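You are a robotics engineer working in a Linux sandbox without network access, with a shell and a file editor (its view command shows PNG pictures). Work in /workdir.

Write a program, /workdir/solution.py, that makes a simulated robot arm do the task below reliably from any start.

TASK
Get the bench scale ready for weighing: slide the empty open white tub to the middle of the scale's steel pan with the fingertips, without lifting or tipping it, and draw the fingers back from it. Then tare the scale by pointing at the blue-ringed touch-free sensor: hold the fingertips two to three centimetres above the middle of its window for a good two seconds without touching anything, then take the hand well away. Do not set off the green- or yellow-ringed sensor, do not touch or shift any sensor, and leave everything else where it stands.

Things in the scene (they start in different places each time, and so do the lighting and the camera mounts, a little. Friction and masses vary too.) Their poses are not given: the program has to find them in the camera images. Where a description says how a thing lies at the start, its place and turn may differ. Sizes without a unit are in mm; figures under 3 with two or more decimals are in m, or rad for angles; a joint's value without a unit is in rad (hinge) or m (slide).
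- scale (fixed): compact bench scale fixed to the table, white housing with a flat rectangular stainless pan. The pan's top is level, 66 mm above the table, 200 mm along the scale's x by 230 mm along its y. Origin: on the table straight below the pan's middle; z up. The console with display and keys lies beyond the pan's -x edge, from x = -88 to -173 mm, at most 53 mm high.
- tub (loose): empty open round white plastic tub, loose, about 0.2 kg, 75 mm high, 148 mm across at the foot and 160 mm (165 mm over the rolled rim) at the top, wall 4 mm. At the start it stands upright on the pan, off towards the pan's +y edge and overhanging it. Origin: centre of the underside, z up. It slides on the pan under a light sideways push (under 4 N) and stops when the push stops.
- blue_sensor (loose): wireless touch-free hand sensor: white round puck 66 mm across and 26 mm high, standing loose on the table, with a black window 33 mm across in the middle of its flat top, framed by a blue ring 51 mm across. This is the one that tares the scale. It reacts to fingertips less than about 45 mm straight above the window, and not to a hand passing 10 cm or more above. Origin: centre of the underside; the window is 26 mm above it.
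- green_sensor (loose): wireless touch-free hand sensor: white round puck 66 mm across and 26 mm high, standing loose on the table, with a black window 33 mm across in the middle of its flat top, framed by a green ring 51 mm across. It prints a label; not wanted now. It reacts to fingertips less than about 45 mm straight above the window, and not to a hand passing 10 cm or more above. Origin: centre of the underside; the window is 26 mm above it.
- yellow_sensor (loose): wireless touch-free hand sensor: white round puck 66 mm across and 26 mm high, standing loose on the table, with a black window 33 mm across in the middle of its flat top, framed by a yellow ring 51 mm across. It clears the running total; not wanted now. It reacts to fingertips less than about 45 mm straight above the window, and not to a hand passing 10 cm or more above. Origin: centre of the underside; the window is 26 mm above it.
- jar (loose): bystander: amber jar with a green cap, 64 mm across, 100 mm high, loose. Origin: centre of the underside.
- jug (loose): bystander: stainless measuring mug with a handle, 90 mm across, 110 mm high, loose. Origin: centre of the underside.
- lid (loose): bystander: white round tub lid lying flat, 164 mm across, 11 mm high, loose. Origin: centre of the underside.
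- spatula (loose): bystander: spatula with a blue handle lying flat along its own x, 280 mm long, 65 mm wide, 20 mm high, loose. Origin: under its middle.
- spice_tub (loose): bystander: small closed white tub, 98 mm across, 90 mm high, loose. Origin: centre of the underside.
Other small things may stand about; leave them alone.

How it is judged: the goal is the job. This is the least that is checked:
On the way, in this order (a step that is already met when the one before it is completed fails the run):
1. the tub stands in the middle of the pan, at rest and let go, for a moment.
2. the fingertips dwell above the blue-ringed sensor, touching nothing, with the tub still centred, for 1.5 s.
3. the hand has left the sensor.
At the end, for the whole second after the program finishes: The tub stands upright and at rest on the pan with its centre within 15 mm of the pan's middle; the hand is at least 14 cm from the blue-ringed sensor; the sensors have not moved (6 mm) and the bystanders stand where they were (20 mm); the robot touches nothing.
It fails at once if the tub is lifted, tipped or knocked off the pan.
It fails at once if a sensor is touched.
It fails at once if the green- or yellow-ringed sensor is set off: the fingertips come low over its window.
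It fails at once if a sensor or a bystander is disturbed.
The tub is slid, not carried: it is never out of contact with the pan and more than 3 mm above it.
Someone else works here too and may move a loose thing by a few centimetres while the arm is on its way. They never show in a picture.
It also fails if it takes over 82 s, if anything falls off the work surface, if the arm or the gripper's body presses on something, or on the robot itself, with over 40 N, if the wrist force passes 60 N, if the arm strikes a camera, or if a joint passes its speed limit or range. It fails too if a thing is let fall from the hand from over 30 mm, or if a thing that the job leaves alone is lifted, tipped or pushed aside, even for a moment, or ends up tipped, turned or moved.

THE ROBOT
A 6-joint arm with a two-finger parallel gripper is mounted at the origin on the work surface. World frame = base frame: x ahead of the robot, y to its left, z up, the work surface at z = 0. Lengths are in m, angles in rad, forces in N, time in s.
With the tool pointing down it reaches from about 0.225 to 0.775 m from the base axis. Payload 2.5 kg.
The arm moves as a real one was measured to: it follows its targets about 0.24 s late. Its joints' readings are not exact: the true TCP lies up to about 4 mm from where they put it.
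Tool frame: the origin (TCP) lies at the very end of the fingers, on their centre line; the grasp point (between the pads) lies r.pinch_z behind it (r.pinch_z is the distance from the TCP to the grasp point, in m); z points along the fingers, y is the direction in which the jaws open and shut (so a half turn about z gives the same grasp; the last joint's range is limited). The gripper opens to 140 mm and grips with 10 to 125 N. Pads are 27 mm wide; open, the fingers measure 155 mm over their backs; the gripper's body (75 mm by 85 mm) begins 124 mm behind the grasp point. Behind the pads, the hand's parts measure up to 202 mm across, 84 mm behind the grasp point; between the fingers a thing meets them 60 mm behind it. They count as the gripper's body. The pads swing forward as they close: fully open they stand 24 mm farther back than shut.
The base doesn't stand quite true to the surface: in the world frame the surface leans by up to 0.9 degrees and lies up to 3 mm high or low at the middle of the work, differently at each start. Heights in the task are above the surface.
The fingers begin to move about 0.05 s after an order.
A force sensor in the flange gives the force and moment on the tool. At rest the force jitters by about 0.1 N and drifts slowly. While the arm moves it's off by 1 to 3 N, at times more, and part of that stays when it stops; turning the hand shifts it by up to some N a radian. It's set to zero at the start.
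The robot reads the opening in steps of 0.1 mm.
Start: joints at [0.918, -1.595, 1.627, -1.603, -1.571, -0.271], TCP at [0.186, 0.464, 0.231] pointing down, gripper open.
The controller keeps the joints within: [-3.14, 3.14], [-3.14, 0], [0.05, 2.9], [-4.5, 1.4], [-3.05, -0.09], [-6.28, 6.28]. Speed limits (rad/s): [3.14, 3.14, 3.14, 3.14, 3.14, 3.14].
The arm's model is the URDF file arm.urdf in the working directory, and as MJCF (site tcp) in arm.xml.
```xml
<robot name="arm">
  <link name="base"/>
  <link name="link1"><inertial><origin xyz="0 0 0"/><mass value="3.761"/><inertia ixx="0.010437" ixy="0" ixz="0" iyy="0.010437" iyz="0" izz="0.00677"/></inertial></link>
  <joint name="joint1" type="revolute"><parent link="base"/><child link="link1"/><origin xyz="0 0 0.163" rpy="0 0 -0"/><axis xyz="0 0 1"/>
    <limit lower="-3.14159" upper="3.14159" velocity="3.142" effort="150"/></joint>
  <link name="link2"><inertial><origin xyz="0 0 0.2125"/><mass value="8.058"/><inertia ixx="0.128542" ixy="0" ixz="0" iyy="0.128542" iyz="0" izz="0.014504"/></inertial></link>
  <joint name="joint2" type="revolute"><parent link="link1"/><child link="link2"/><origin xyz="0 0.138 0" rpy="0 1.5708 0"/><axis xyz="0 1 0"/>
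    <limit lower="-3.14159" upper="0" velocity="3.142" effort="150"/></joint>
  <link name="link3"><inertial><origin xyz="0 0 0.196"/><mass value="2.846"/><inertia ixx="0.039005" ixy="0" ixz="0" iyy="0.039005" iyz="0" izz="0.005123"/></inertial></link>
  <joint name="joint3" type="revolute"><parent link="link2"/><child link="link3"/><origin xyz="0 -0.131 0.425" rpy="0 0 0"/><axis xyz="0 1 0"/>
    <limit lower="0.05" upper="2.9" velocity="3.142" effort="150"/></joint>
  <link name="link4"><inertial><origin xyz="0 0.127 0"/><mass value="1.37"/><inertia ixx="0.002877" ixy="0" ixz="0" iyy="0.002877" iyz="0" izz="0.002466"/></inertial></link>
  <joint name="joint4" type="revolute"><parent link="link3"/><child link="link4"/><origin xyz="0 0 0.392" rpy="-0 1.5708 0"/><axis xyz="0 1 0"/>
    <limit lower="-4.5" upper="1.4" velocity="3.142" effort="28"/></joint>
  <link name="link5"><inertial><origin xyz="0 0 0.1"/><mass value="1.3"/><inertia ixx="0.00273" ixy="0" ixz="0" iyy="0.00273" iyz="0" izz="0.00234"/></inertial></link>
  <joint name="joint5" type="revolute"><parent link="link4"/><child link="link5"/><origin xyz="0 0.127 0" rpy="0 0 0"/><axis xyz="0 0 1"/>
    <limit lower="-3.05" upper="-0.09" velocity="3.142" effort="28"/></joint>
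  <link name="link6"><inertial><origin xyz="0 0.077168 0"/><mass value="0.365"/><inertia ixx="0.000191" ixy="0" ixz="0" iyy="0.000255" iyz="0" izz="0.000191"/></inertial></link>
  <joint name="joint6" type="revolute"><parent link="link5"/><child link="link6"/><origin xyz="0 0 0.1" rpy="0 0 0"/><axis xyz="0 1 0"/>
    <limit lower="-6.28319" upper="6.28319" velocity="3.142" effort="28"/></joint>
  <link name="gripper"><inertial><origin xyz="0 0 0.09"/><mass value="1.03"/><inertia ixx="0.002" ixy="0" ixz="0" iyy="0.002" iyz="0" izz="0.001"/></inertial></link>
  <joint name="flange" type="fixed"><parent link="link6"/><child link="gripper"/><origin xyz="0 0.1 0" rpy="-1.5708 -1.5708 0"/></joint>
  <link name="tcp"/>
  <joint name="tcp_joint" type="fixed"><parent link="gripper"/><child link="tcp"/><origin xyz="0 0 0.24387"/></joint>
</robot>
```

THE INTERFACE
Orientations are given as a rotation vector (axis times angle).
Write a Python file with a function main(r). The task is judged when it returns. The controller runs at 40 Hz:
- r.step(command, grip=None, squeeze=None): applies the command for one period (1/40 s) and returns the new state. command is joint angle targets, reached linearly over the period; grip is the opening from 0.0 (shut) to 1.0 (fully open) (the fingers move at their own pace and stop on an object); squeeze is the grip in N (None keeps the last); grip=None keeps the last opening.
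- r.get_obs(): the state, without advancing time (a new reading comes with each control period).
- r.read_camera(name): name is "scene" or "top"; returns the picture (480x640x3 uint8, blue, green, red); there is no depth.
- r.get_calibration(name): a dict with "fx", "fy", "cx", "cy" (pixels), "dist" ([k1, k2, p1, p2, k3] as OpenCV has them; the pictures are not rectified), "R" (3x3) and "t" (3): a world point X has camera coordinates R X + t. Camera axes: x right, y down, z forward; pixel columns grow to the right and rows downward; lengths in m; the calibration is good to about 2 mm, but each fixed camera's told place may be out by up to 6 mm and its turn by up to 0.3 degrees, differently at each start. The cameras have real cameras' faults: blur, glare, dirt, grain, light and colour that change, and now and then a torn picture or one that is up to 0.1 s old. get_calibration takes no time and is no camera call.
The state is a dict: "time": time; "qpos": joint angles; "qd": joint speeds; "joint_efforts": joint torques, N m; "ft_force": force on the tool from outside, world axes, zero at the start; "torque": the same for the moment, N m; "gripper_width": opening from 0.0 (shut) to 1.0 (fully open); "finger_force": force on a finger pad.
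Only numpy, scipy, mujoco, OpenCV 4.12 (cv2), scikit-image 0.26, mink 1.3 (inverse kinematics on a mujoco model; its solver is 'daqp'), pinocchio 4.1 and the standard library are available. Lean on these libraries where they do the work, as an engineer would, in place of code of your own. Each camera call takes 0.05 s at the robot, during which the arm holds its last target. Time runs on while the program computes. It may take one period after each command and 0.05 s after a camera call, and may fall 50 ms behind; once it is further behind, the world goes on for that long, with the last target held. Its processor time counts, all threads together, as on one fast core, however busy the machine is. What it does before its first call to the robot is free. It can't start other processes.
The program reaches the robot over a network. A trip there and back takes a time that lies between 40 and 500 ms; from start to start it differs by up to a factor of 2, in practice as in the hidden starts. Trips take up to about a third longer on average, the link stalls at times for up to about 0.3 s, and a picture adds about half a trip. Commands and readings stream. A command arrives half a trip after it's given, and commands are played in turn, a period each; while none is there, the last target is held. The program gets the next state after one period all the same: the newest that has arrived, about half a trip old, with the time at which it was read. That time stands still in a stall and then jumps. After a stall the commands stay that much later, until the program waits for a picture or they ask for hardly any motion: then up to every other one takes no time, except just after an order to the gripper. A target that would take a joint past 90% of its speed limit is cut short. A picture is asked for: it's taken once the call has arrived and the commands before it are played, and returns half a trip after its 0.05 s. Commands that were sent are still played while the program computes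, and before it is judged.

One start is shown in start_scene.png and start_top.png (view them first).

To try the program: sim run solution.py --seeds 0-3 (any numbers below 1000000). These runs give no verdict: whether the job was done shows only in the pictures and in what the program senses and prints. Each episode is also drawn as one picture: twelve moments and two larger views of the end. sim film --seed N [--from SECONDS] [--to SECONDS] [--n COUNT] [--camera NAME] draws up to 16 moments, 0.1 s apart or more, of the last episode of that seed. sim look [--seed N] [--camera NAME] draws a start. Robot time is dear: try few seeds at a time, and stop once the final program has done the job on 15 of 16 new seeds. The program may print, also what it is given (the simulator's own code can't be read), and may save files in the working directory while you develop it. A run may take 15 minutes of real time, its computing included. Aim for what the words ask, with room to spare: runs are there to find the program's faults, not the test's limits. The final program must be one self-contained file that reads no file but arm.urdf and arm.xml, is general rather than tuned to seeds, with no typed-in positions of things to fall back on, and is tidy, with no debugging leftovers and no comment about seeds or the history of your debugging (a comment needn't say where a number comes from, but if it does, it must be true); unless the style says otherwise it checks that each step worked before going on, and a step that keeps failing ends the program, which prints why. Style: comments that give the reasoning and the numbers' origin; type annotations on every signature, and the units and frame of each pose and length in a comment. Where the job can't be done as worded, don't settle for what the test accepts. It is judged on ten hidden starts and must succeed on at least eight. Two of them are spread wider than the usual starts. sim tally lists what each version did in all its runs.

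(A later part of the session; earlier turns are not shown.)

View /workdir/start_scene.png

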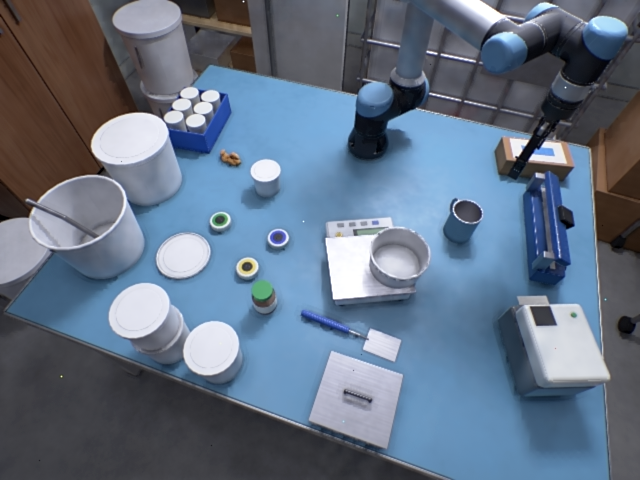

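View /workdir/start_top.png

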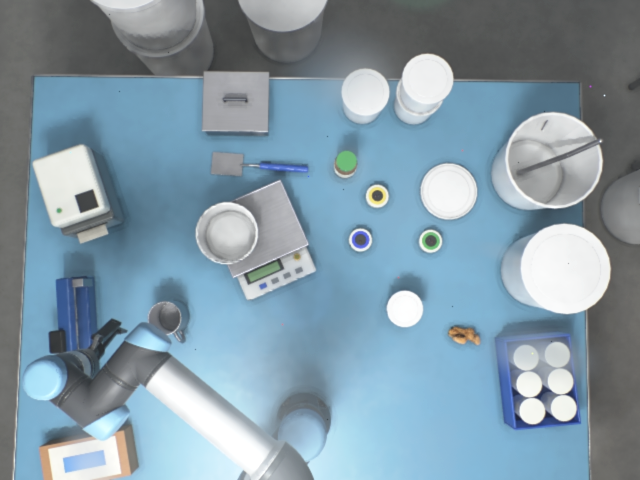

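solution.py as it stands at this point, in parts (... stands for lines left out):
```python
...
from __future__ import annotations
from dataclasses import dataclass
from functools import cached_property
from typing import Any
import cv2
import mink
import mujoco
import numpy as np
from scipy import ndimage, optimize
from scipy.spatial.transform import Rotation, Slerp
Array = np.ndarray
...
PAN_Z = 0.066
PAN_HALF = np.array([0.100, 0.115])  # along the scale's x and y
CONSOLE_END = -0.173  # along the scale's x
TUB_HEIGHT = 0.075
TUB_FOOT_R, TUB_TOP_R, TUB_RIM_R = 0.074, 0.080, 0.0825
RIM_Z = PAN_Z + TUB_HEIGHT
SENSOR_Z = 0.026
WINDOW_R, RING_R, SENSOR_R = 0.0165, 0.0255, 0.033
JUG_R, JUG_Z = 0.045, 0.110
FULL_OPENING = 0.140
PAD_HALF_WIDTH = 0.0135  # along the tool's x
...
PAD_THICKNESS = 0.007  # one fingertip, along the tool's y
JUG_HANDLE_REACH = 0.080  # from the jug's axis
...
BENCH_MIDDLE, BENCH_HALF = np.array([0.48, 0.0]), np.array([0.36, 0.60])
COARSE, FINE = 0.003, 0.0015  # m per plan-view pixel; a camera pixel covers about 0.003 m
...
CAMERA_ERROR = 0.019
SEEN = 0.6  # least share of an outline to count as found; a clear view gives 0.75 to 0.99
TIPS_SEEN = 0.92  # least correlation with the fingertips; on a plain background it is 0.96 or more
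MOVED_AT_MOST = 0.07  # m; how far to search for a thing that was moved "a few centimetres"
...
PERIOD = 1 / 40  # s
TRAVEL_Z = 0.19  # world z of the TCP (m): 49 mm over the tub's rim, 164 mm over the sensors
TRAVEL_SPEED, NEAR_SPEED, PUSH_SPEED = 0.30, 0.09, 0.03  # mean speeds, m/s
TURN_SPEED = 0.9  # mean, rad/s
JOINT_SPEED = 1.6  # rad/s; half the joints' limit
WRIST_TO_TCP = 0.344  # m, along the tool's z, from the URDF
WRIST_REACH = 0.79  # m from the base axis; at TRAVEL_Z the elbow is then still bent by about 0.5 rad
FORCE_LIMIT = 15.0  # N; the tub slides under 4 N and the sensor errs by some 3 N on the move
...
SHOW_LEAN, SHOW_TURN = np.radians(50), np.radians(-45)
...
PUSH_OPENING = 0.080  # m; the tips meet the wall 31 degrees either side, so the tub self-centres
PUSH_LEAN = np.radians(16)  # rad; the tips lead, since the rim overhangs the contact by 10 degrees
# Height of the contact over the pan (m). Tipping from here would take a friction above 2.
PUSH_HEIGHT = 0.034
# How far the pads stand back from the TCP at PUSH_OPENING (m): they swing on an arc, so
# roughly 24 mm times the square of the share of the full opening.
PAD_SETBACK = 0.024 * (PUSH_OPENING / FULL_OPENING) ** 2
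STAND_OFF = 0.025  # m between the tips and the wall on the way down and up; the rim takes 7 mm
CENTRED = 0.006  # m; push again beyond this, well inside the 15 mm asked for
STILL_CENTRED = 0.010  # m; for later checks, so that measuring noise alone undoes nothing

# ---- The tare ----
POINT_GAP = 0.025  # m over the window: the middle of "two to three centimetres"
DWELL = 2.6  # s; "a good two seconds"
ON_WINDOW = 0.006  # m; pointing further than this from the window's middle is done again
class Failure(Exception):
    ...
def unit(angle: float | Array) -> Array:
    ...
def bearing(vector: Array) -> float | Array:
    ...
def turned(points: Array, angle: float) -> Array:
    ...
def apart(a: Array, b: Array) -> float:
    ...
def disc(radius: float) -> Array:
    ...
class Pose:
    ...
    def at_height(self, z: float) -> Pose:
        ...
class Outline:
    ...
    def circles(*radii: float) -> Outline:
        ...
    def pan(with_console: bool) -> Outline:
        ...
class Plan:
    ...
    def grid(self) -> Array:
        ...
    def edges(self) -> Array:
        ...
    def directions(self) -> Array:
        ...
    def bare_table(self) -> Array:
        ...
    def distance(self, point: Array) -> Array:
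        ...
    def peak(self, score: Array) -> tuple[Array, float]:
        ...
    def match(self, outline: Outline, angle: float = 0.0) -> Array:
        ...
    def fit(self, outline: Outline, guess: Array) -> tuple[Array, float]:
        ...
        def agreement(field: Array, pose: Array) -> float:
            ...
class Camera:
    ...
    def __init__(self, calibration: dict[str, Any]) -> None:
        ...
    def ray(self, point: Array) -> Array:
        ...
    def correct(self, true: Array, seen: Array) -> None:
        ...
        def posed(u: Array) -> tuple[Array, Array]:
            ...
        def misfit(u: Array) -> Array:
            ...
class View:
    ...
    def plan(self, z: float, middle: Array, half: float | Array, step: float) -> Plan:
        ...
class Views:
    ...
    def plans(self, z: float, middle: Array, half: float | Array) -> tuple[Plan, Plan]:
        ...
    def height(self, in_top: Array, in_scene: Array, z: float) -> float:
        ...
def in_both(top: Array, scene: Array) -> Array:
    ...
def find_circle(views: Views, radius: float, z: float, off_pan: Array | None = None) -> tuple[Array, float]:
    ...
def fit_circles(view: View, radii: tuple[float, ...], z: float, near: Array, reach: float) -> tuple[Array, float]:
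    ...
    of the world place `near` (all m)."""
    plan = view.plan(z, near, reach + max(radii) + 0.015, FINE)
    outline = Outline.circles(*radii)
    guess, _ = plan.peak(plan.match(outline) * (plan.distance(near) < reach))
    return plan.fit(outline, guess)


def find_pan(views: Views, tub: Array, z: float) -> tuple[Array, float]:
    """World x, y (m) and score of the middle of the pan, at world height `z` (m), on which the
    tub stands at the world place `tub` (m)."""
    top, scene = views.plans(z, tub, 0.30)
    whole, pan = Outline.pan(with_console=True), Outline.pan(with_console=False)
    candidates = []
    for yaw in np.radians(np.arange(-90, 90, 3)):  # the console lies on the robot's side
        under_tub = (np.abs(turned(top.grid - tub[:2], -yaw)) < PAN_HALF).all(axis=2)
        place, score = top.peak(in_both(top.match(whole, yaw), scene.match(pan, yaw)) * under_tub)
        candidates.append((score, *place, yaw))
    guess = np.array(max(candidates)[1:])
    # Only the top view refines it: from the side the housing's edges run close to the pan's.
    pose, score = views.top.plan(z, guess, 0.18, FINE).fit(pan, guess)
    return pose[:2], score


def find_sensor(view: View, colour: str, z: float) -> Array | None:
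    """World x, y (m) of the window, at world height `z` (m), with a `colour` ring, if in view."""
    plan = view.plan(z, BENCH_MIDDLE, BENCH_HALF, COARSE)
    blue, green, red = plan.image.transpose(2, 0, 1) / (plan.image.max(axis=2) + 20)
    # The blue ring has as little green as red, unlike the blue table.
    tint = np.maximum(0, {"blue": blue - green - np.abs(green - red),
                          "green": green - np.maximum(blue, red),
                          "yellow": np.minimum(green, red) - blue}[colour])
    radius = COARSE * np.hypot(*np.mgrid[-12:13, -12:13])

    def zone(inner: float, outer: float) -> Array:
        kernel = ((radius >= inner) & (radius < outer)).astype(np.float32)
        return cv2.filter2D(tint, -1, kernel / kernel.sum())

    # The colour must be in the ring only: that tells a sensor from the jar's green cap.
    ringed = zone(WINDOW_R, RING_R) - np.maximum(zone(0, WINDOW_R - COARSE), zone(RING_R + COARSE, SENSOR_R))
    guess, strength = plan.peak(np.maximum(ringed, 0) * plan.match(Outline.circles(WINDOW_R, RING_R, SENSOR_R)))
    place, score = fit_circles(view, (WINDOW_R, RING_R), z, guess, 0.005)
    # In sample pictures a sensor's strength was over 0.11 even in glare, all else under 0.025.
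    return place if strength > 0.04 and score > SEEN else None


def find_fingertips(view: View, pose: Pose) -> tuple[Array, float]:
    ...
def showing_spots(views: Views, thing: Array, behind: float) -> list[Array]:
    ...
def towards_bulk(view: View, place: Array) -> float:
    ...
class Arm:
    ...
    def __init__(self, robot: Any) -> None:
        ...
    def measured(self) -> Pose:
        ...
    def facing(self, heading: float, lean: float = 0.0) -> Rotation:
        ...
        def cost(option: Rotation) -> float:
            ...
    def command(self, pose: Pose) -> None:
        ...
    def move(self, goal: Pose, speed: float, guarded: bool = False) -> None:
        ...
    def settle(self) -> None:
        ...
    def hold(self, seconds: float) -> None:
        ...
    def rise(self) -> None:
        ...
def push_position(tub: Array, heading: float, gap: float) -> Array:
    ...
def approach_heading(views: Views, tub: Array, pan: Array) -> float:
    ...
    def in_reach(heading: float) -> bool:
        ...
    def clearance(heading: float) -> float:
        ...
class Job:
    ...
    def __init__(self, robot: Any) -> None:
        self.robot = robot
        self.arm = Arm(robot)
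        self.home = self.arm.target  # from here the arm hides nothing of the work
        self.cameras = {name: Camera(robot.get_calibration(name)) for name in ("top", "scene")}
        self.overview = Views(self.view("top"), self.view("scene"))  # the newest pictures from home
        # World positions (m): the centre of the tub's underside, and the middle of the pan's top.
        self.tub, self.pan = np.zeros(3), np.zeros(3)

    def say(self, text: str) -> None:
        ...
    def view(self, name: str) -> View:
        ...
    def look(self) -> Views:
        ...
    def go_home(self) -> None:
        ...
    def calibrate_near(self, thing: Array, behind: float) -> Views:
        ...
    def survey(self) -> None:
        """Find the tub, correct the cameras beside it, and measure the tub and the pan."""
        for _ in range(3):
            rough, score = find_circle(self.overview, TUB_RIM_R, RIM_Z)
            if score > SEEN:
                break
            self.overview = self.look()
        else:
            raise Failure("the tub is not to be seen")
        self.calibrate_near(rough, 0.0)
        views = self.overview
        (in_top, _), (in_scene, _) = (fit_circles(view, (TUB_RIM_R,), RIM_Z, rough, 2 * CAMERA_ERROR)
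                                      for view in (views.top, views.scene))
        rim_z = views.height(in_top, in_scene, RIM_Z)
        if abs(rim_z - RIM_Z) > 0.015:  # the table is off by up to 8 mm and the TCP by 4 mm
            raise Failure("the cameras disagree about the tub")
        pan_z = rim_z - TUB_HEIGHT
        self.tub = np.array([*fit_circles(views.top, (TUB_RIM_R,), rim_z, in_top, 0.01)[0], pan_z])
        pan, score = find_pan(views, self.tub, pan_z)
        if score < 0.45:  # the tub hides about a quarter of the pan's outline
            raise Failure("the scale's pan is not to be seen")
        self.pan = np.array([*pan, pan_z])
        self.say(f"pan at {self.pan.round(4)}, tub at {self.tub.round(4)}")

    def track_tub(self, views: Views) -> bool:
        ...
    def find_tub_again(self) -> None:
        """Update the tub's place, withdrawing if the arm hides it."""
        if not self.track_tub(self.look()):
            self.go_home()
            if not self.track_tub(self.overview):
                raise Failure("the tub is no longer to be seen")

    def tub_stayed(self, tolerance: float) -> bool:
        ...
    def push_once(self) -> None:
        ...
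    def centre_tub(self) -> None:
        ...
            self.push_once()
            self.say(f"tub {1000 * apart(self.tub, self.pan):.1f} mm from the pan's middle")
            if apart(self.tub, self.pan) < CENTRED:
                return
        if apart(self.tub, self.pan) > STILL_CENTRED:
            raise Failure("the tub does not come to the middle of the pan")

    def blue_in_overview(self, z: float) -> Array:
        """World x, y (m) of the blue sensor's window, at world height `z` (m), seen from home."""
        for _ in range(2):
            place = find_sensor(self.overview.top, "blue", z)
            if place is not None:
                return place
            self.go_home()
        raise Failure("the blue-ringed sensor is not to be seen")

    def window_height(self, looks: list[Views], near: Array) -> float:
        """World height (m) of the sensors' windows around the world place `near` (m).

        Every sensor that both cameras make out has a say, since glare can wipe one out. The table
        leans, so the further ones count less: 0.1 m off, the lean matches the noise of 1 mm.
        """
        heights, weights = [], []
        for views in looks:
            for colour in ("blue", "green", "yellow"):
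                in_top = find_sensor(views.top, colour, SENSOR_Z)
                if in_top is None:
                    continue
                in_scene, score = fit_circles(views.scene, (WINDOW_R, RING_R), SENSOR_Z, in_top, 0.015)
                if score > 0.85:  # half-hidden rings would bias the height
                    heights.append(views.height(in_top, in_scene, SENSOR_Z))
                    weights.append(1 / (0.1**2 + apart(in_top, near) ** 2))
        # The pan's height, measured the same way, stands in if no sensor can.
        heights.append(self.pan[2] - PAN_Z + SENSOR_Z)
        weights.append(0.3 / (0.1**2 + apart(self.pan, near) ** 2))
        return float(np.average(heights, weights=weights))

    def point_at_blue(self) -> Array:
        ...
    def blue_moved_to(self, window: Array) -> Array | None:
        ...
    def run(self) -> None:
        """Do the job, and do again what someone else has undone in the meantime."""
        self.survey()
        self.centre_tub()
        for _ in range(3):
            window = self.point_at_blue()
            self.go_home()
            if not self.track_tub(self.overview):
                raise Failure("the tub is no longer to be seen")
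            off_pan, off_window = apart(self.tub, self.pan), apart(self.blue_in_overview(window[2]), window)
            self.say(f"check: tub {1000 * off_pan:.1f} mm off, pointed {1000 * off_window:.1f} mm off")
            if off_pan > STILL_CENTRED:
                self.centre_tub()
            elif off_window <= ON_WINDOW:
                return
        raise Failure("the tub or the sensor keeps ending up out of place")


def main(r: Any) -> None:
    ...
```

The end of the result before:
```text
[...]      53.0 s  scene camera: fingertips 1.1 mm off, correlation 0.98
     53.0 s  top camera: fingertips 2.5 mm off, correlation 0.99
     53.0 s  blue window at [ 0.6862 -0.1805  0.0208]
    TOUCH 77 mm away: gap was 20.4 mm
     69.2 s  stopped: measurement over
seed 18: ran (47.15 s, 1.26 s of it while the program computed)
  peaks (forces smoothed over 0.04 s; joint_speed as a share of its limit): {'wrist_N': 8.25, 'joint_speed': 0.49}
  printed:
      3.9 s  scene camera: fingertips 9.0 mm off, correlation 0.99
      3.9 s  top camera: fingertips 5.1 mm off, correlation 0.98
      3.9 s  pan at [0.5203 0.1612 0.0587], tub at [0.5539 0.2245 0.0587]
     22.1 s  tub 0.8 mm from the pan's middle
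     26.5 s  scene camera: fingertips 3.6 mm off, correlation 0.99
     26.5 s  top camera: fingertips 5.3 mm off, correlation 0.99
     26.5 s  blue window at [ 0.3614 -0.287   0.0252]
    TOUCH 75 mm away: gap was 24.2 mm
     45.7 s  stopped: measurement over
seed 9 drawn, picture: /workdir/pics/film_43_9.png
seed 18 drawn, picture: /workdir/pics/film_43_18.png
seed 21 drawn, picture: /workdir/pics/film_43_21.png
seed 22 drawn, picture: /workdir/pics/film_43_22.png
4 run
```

```bash
cd /workdir; sim film --seed 9 --from 13 --to 36 --n 16 --camera scene; sim film --seed 9 --from 13 --to 36 --n 16 --camera top
```

```text
picture: /workdir/pics/part_2_9.png
picture: /workdir/pics/part_3_9.png
```

View /workdir/pics/part_2_9.png

View /workdir/pics/part_3_9.png

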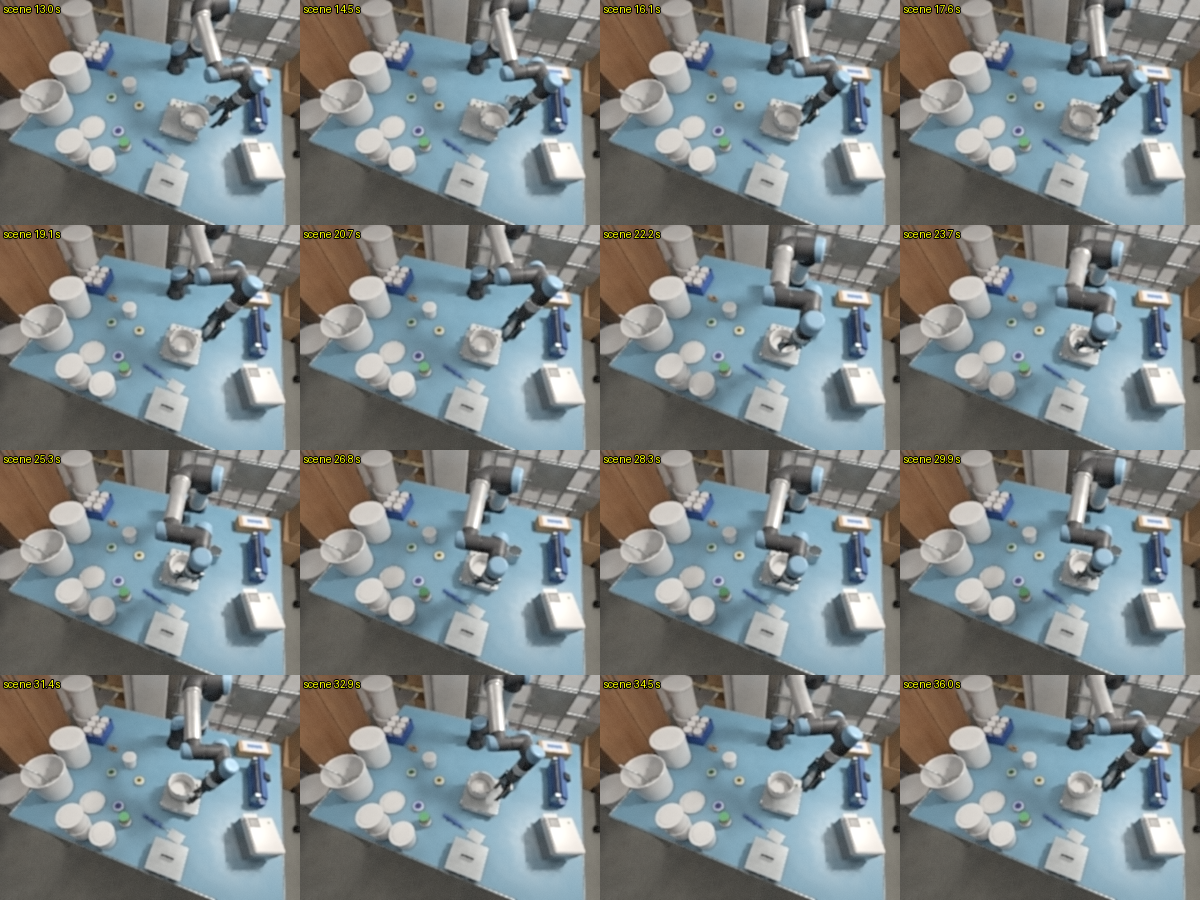

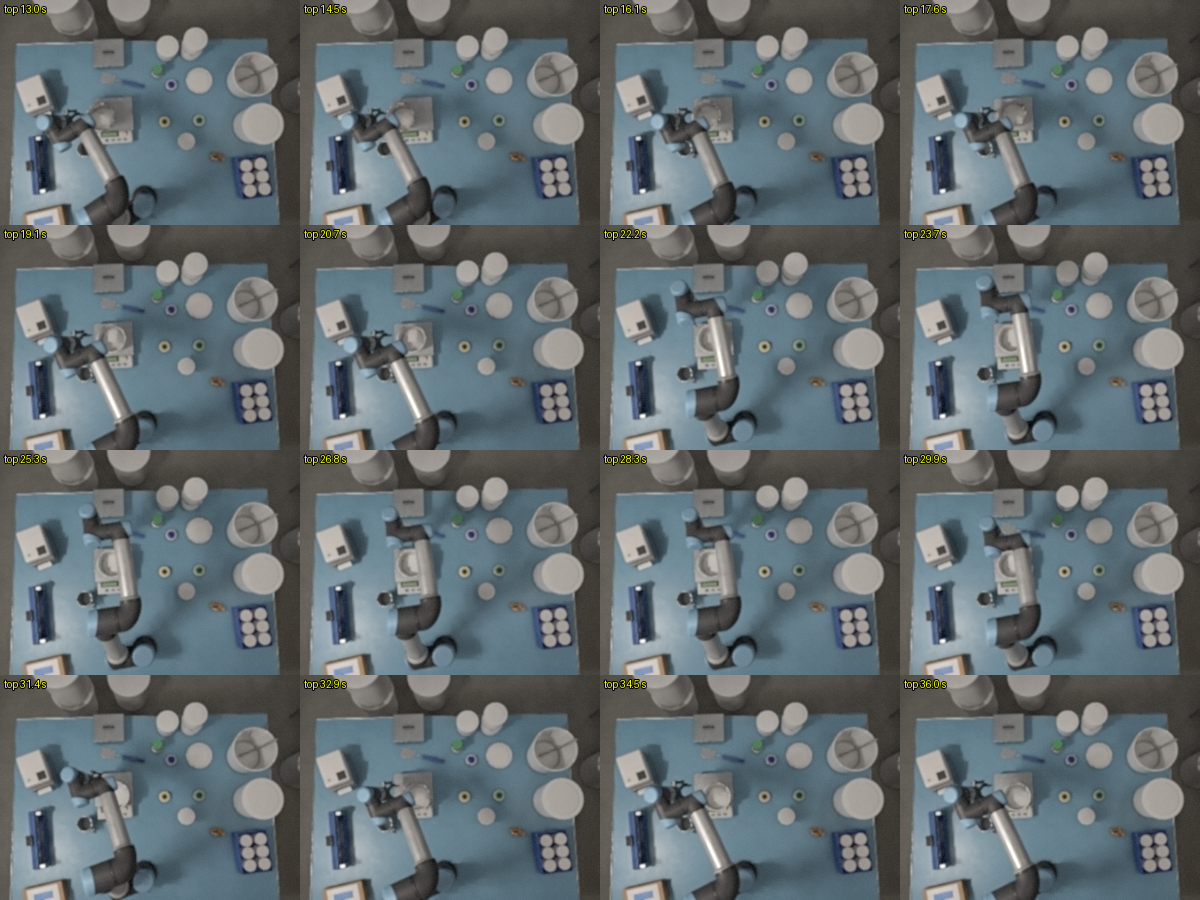

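```bash
cd /workdir; python - <<'E'
s=open('solution.py').read()
def rep(a,b):
    global s
    assert s.count(a)==1,a
    s=s.replace(a,b)
def between(a,b,new):
    global s
    i=s.index(a);j=s.index(b,i);s=s[:i]+new+s[j:]
between('def find_pan(','def find_sensor(','''def find_pan(views: Views, tub: Array, z: float) -> Array:
    """Rough pose (world x, y in m, yaw in rad) of the pan, at world height `z` (m), on which the
    tub stands at the world place `tub` (m)."""
    top, scene = views.plans(z, tub, 0.30)
    whole, pan = Outline.pan(with_console=True), Outline.pan(with_console=False)
    candidates = []
    for yaw in np.radians(np.arange(-90, 90, 3)):  # the console lies on the robot's side
        under_tub = (np.abs(turned(top.grid - tub[:2], -yaw)) < PAN_HALF).all(axis=2)
        place, score = top.peak(in_both(top.match(whole, yaw), scene.match(pan, yaw)) * under_tub)
        candidates.append((score, *place, yaw))
    return np.array(max(candidates)[1:])


''')
rep('''        self.tub, self.pan = np.zeros(3), np.zeros(3)
''','''        self.tub, self.pan = np.zeros(3), np.zeros(3)
        self.pan_yaw = 0.0  # rad from world x to the scale's x
''')
between('        pan_z = rim_z - TUB_HEIGHT\n','    def blue_in_overview','''        x, y, self.pan_yaw = find_pan(views, in_top, rim_z - TUB_HEIGHT)
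        self.pan = np.array([x, y, rim_z - TUB_HEIGHT])
        self.measure_tub()

    def rim_fits(self, views: Views) -> list[tuple[Array, float]]:
        """World x, y (m) and score of the tub's rim, anywhere over the pan: top view, then scene view."""
        return [fit_circles(view, (TUB_RIM_R,), self.pan[2] + TUB_HEIGHT, self.pan, PAN_HALF.max() + 0.01)
                for view in (views.top, views.scene)]

    def measure_tub(self) -> None:
        """Measure the tub and the pan in the same overview, so that the camera's errors cancel."""
        for _ in range(3):
            top, scene = self.rim_fits(self.overview)
            # From the side, the wall's and the housing's edges run close to the rim's and the pan's,
            # so the scene view only stands in when glare has wiped the rim out of the top one.
            tub, tub_score = top if top[1] > SEEN else scene
            plan = self.overview.top.plan(self.pan[2], self.pan, 0.18, FINE)
            pan, pan_score = plan.fit(Outline.pan(with_console=False), np.array([*self.pan[:2], self.pan_yaw]))
            if tub_score > SEEN and pan_score > 0.45:  # the tub hides up to a quarter of the pan's outline
                self.tub = np.array([*tub, self.pan[2]])
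                self.pan, self.pan_yaw = np.array([*pan[:2], self.pan[2]]), pan[2]
                self.say(f"tub {1000 * apart(self.tub, self.pan):.1f} mm from the pan's middle {self.pan.round(3)}")
                return
            self.go_home()
        raise Failure("the tub and the pan cannot both be made out")

    def tub_was_moved(self) -> bool:
        """Look past the arm for the tub. A half-hidden rim can be misplaced by several mm, so
        this only tells a move that matters, one that eats up most of the stand-off."""
        shifts = [apart(place, self.tub) for place, score in self.rim_fits(self.look()) if score > SEEN]
        moved = bool(shifts) and min(shifts) > 0.012
        if moved:
            self.say(f"the tub has been moved by {1000 * min(shifts):.0f} mm")
        return moved

    def push_once(self) -> None:
        """Push the tub to the pan's middle and draw back, unless it is moved in the meantime."""
        arm = self.arm
        approach, heading = approach_heading(self.overview, self.tub, self.pan), bearing(self.pan - self.tub)
        ready = Pose(push_position(self.tub, approach, STAND_OFF), arm.facing(approach, PUSH_LEAN))
        arm.opening = PUSH_OPENING
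        arm.move(ready.at_height(TRAVEL_Z), TRAVEL_SPEED)
        if self.tub_was_moved():
            return
        arm.move(ready, NEAR_SPEED, guarded=True)
        if self.tub_was_moved():
            return
        arm.move(Pose(push_position(self.tub, approach, 0.0), ready.rotation), PUSH_SPEED, guarded=True)
        # The swing from `approach` to `heading` is over by half way; the rest seats the tub between the tips.
        rotation = Rotation.from_euler("z", heading - approach) * ready.rotation
        for goal in ((self.tub + self.pan) / 2, self.pan):
            arm.move(Pose(push_position(goal, heading, 0.0), rotation), PUSH_SPEED, guarded=True)
        arm.settle()  # or the lagging arm would turn back short of the end
        arm.move(Pose(push_position(self.pan, heading, STAND_OFF), rotation), NEAR_SPEED)

    def centre_tub(self) -> None:
        """Push until a clear view shows the tub in the middle of the pan."""
        for _ in range(3):
            self.push_once()
            self.go_home()
            self.measure_tub()
            if apart(self.tub, self.pan) < CENTRED:
                return
        if apart(self.tub, self.pan) > STILL_CENTRED:
            raise Failure("the tub does not come to the middle of the pan")

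''')
between("            if not self.track_tub(self.overview):","                self.centre_tub()\n            elif",'''            self.measure_tub()
            off_window = apart(self.blue_in_overview(window[2]), window)
            self.say(f"the blue window is now {1000 * off_window:.1f} mm from the place aimed at")
            if apart(self.tub, self.pan) > STILL_CENTRED:
''')
rep("CENTRED = 0.006 ","CENTRED = 0.007 ")
rep('''DWELL =''','''HEIGHT_BIAS = 0.0015  # m; slow touches on the table showed triangulation to read this much low on average
DWELL =''')
rep("return float(np.average(heights, weights=weights))","return float(np.average(heights, weights=weights)) + HEIGHT_BIAS")
open('solution.py','w').write(s)
E
cat > dev/tail2.py <<'E'

import pickle
_m=main
LOG=[]
_v=Job.view
def v(self,name):
    out=_v(self,name); c=out.camera
    LOG.append((name,self.arm.state['time'],out.image.astype('u1'),dict(fx=c.lens[0,0],fy=c.lens[1,1],cx=c.lens[0,2],cy=c.lens[1,2],dist=c.distortion,R=c.rotation,t=-c.rotation@c.centre),self.arm.target.position)); return out
Job.view=v
_rf=Job.rim_fits
def rf(self,views):
    o=_rf(self,views); print('        rim',[(((p-self.pan[:2])*1e3).round(1).tolist(),round(s,2)) for p,s in o]); return o
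Job.rim_fits=rf
def main(r):
    _m(r); k=int(abs(LOG[0][3]['t'][0])*1e7); pickle.dump(LOG,open('/workdir/dev/cap_%d.pkl'%k,'wb')); print('KEY',k)
E
cat > dev/run.sh <<'E'
cat solution.py dev/tail2.py > dev/logged.py; sim run dev/logged.py --seeds $1 > dev/cap.log; grep -v -e KEY -e drawn dev/cap.log; python - <<'F'
import re,os
t=open('dev/cap.log').read()
for s,k in re.findall(r'seed (\d+):.*?KEY (\d+)',t,re.S): os.rename(f'dev/cap_{k}.pkl',f'dev/r{s}.pkl')
F
E
bash dev/run.sh 9,30,31,32,33,34
```

```text
seed 9: ran (41.41 s, 1.18 s of it while the program computed)
  peaks (forces smoothed over 0.04 s; joint_speed as a share of its limit): {'wrist_N': 1.27, 'joint_speed': 0.45}
  printed:
      4.0 s  scene camera: fingertips 1.8 mm off, correlation 0.99
      4.0 s  top camera: fingertips 10.0 mm off, correlation 0.99
            rim [([-20.6, 66.4], 0.96), ([-20.7, 66.9], 0.98)]
      4.0 s  tub 70.4 mm from the pan's middle [0.503 0.178 0.063]
            rim [([-20.6, 67.1], 0.75), ([-21.1, 67.7], 0.79)]
            rim [([-20.6, 66.1], 0.53), ([-20.4, 67.8], 0.65)]
            rim [([-0.6, 2.7], 0.94), ([-0.4, 3.0], 0.92)]
     20.0 s  tub 3.5 mm from the pan's middle [0.503 0.177 0.063]
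     24.8 s  scene camera: fingertips 1.1 mm off, correlation 0.98
     24.8 s  top camera: fingertips 2.5 mm off, correlation 0.99
     24.8 s  blue window at [ 0.6859 -0.1803  0.0223]
            rim [([0.6, 3.4], 0.94), ([0.2, 4.0], 0.92)]
     38.4 s  tub 3.6 mm from the pan's middle [0.504 0.177 0.063]
     38.4 s  the blue window is now 0.0 mm from the place aimed at
     38.4 s  done: the tub is centred and the fingertips were held over the tare sensor
seed 30: ran (41.17 s, 1.25 s of it while the program computed)
  peaks (forces smoothed over 0.04 s; joint_speed as a share of its limit): {'wrist_N': 1.25, 'joint_speed': 0.5}
  printed:
      4.0 s  scene camera: fingertips 4.0 mm off, correlation 0.99
      4.0 s  top camera: fingertips 4.6 mm off, correlation 0.96
            rim [([-2.5, 75.5], 0.95), ([-2.6, 76.1], 0.9)]
      4.0 s  tub 76.9 mm from the pan's middle [0.514 0.136 0.063]
            rim [([-2.3, 76.9], 0.68), ([-2.4, 77.4], 0.91)]
            rim [([-2.3, 77.1], 0.6), ([-2.5, 77.5], 0.91)]
            rim [([-0.2, -0.6], 0.97), ([-1.0, -0.5], 0.87)]
     20.6 s  tub 0.2 mm from the pan's middle [0.514 0.136 0.063]
     25.1 s  scene camera: fingertips 1.5 mm off, correlation 0.96
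     25.1 s  top camera: fingertips 1.1 mm off, correlation 0.99
     25.1 s  blue window at [ 0.5853 -0.1001  0.029 ]
            rim [([0.7, 0.1], 0.97), ([-0.0, 0.0], 0.86)]
     38.0 s  tub 0.3 mm from the pan's middle [0.514 0.136 0.063]
     38.0 s  the blue window is now 0.0 mm from the place aimed at
     38.0 s  done: the tub is centred and the fingertips were held over the tare sensor
seed 31: ran (39.33 s, 1.08 s of it while the program computed)
  peaks (forces smoothed over 0.04 s; joint_speed as a share of its limit): {'wrist_N': 1.17, 'joint_speed': 0.5}
  printed:
      4.0 s  scene camera: fingertips 4.7 mm off, correlation 1.00
      4.0 s  top camera: fingertips 12.0 mm off, correlation 0.98
            rim [([2.7, 50.8], 0.99), ([2.6, 51.1], 0.74)]
      4.0 s  tub 50.1 mm from the pan's middle [0.55  0.108 0.068]
            rim [([2.4, 50.3], 0.67), ([2.2, 50.5], 0.74)]
            rim [([2.3, 50.5], 0.67), ([2.1, 49.9], 0.72)]
            rim [([-3.7, -1.7], 0.99), ([-0.1, 4.6], 0.57)]
     19.1 s  tub 3.8 mm from the pan's middle [0.55  0.107 0.068]
     23.5 s  scene camera: fingertips 1.1 mm off, correlation 1.00
     23.5 s  top camera: fingertips 2.7 mm off, correlation 0.99
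     23.5 s  blue window at [ 0.4315 -0.1951  0.025 ]
            rim [([-2.4, -1.0], 0.99), ([0.0, 5.4], 0.58)]
     36.4 s  tub 3.8 mm from the pan's middle [0.552 0.107 0.068]
     36.4 s  the blue window is now 0.0 mm from the place aimed at
     36.4 s  done: the tub is centred and the fingertips were held over the tare sensor
seed 32: ran (38.97 s, 1.32 s of it while the program computed)
  peaks (forces smoothed over 0.04 s; joint_speed as a share of its limit): {'wrist_N': 1.33, 'joint_speed': 0.48}
  printed:
      3.7 s  scene camera: fingertips 5.1 mm off, correlation 0.99
      3.7 s  top camera: fingertips 9.1 mm off, correlation 0.99
            rim [([5.7, 77.6], 0.91), ([5.6, 77.7], 0.95)]
      3.7 s  tub 79.5 mm from the pan's middle [0.508 0.149 0.068]
            rim [([7.1, 79.0], 0.58), ([15.3, 78.3], 0.63)]
            rim [([6.9, 79.0], 0.48), ([6.5, 79.2], 0.77)]
            rim [([-1.1, 1.7], 0.73), ([-0.8, 1.4], 0.88)]
     19.1 s  tub 2.5 mm from the pan's middle [0.508 0.148 0.068]
     23.4 s  scene camera: fingertips 3.4 mm off, correlation 0.97
     23.4 s  top camera: fingertips 1.6 mm off, correlation 0.99
     23.4 s  blue window at [ 0.5951 -0.1915  0.0285]
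            rim [([-0.4, 2.1], 0.73), ([0.7, 2.5], 0.87)]
     36.2 s  tub 2.7 mm from the pan's middle [0.509 0.148 0.068]
     36.2 s  the blue window is now 0.1 mm from the place aimed at
     36.2 s  done: the tub is centred and the fingertips were held over the tare sensor
seed 33: ran (36.78 s, 1.17 s of it while the program computed)
  peaks (forces smoothed over 0.04 s; joint_speed as a share of its limit): {'wrist_N': 1.25, 'joint_speed': 0.46}
  printed:
      3.5 s  scene camera: fingertips 2.5 mm off, correlation 0.99
      3.5 s  top camera: fingertips 2.8 mm off, correlation 0.97
            rim [([6.4, 60.3], 0.91), ([6.3, 61.1], 0.81)]
      3.5 s  tub 61.1 mm from the pan's middle [0.525 0.148 0.063]
            rim [([6.1, 61.2], 0.73), ([5.6, 61.9], 0.74)]
            rim [([6.3, 61.2], 0.61), ([5.5, 61.5], 0.75)]
            rim [([-0.6, 1.0], 0.87), ([-0.1, 1.7], 0.72)]
     17.6 s  tub 1.6 mm from the pan's middle [0.524 0.148 0.063]
     21.7 s  scene camera: fingertips 3.0 mm off, correlation 0.98
     21.7 s  top camera: fingertips 3.6 mm off, correlation 0.98
     21.7 s  blue window at [ 0.5022 -0.2499  0.0245]
            rim [([1.3, 1.0], 0.87), ([1.8, 2.0], 0.72)]
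     34.4 s  tub 1.8 mm from the pan's middle [0.526 0.147 0.063]
     34.4 s  the blue window is now 0.1 mm from the place aimed at
     34.4 s  done: the tub is centred and the fingertips were held over the tare sensor
seed 34: ran (37.17 s, 1.18 s of it while the program computed)
  peaks (forces smoothed over 0.04 s; joint_speed as a share of its limit): {'wrist_N': 1.33, 'joint_speed': 0.5}
  printed:
      3.5 s  scene camera: fingertips 2.9 mm off, correlation 0.95
      3.5 s  top camera: fingertips 4.9 mm off, correlation 0.96
            rim [([-17.6, 63.5], 0.95), ([-18.0, 64.9], 0.9)]
      3.5 s  tub 67.5 mm from the pan's middle [0.497 0.174 0.063]
            rim [([-16.8, 65.5], 0.79), ([-16.9, 66.9], 0.88)]
            rim [([-16.6, 65.5], 0.77), ([-17.0, 66.8], 0.88)]
            rim [([0.2, -2.2], 0.98), ([0.2, -1.2], 0.92)]
     18.1 s  tub 1.6 mm from the pan's middle [0.497 0.173 0.063]
     22.2 s  scene camera: fingertips 2.0 mm off, correlation 0.96
     22.2 s  top camera: fingertips 3.2 mm off, correlation 0.99
     22.2 s  blue window at [ 0.5724 -0.164   0.0246]
            rim [([0.8, -0.5], 0.98), ([-0.4, 0.1], 0.93)]
     34.5 s  tub 2.0 mm from the pan's middle [0.498 0.175 0.063]
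     34.5 s  the blue window is now 0.0 mm from the place aimed at
     34.5 s  done: the tub is centred and the fingertips were held over the tare sensor
6 run
```

```bash
cd /workdir; cat > dev/t7.py <<'E'
import sys,pickle,glob; sys.path.insert(0,'.')
from solution import *
T=[];D=[]
for s in sys.argv[1:]:
    L=pickle.load(open(f'dev/r{s}.pkl','rb'))
    tops=[l for l in L if l[0]=='top'];sc=[l for l in L if l[0]=='scene']
    a,b=tops[0][2].astype('f'),tops[-1][2].astype('f');b*=a.mean((0,1))/b.mean((0,1))
    D.append(np.clip(128+2*(b-a),0,255).astype('u1')[100:400,100:520])
    V=Views(*[View(x[-1][2].astype('f'),Camera(x[-1][3])) for x in(tops,sc)]);t,_=find_circle(V,TUB_RIM_R,RIM_Z)
    T.append(np.vstack([v.plan(RIM_Z,t,.14,.001).image.astype('u1') for v in(V.top,V.scene)]))
while len(D)%4: D.append(D[0]*0)
cv2.imwrite('dev/z.png',np.vstack([np.hstack(D[i:i+4]) for i in range(0,len(D),4)]));cv2.imwrite('dev/z2.png',np.hstack(T))
E
python dev/t7.py 9 30 31 32 33 34
```

View /workdir/dev/z.png

View /workdir/dev/z2.png

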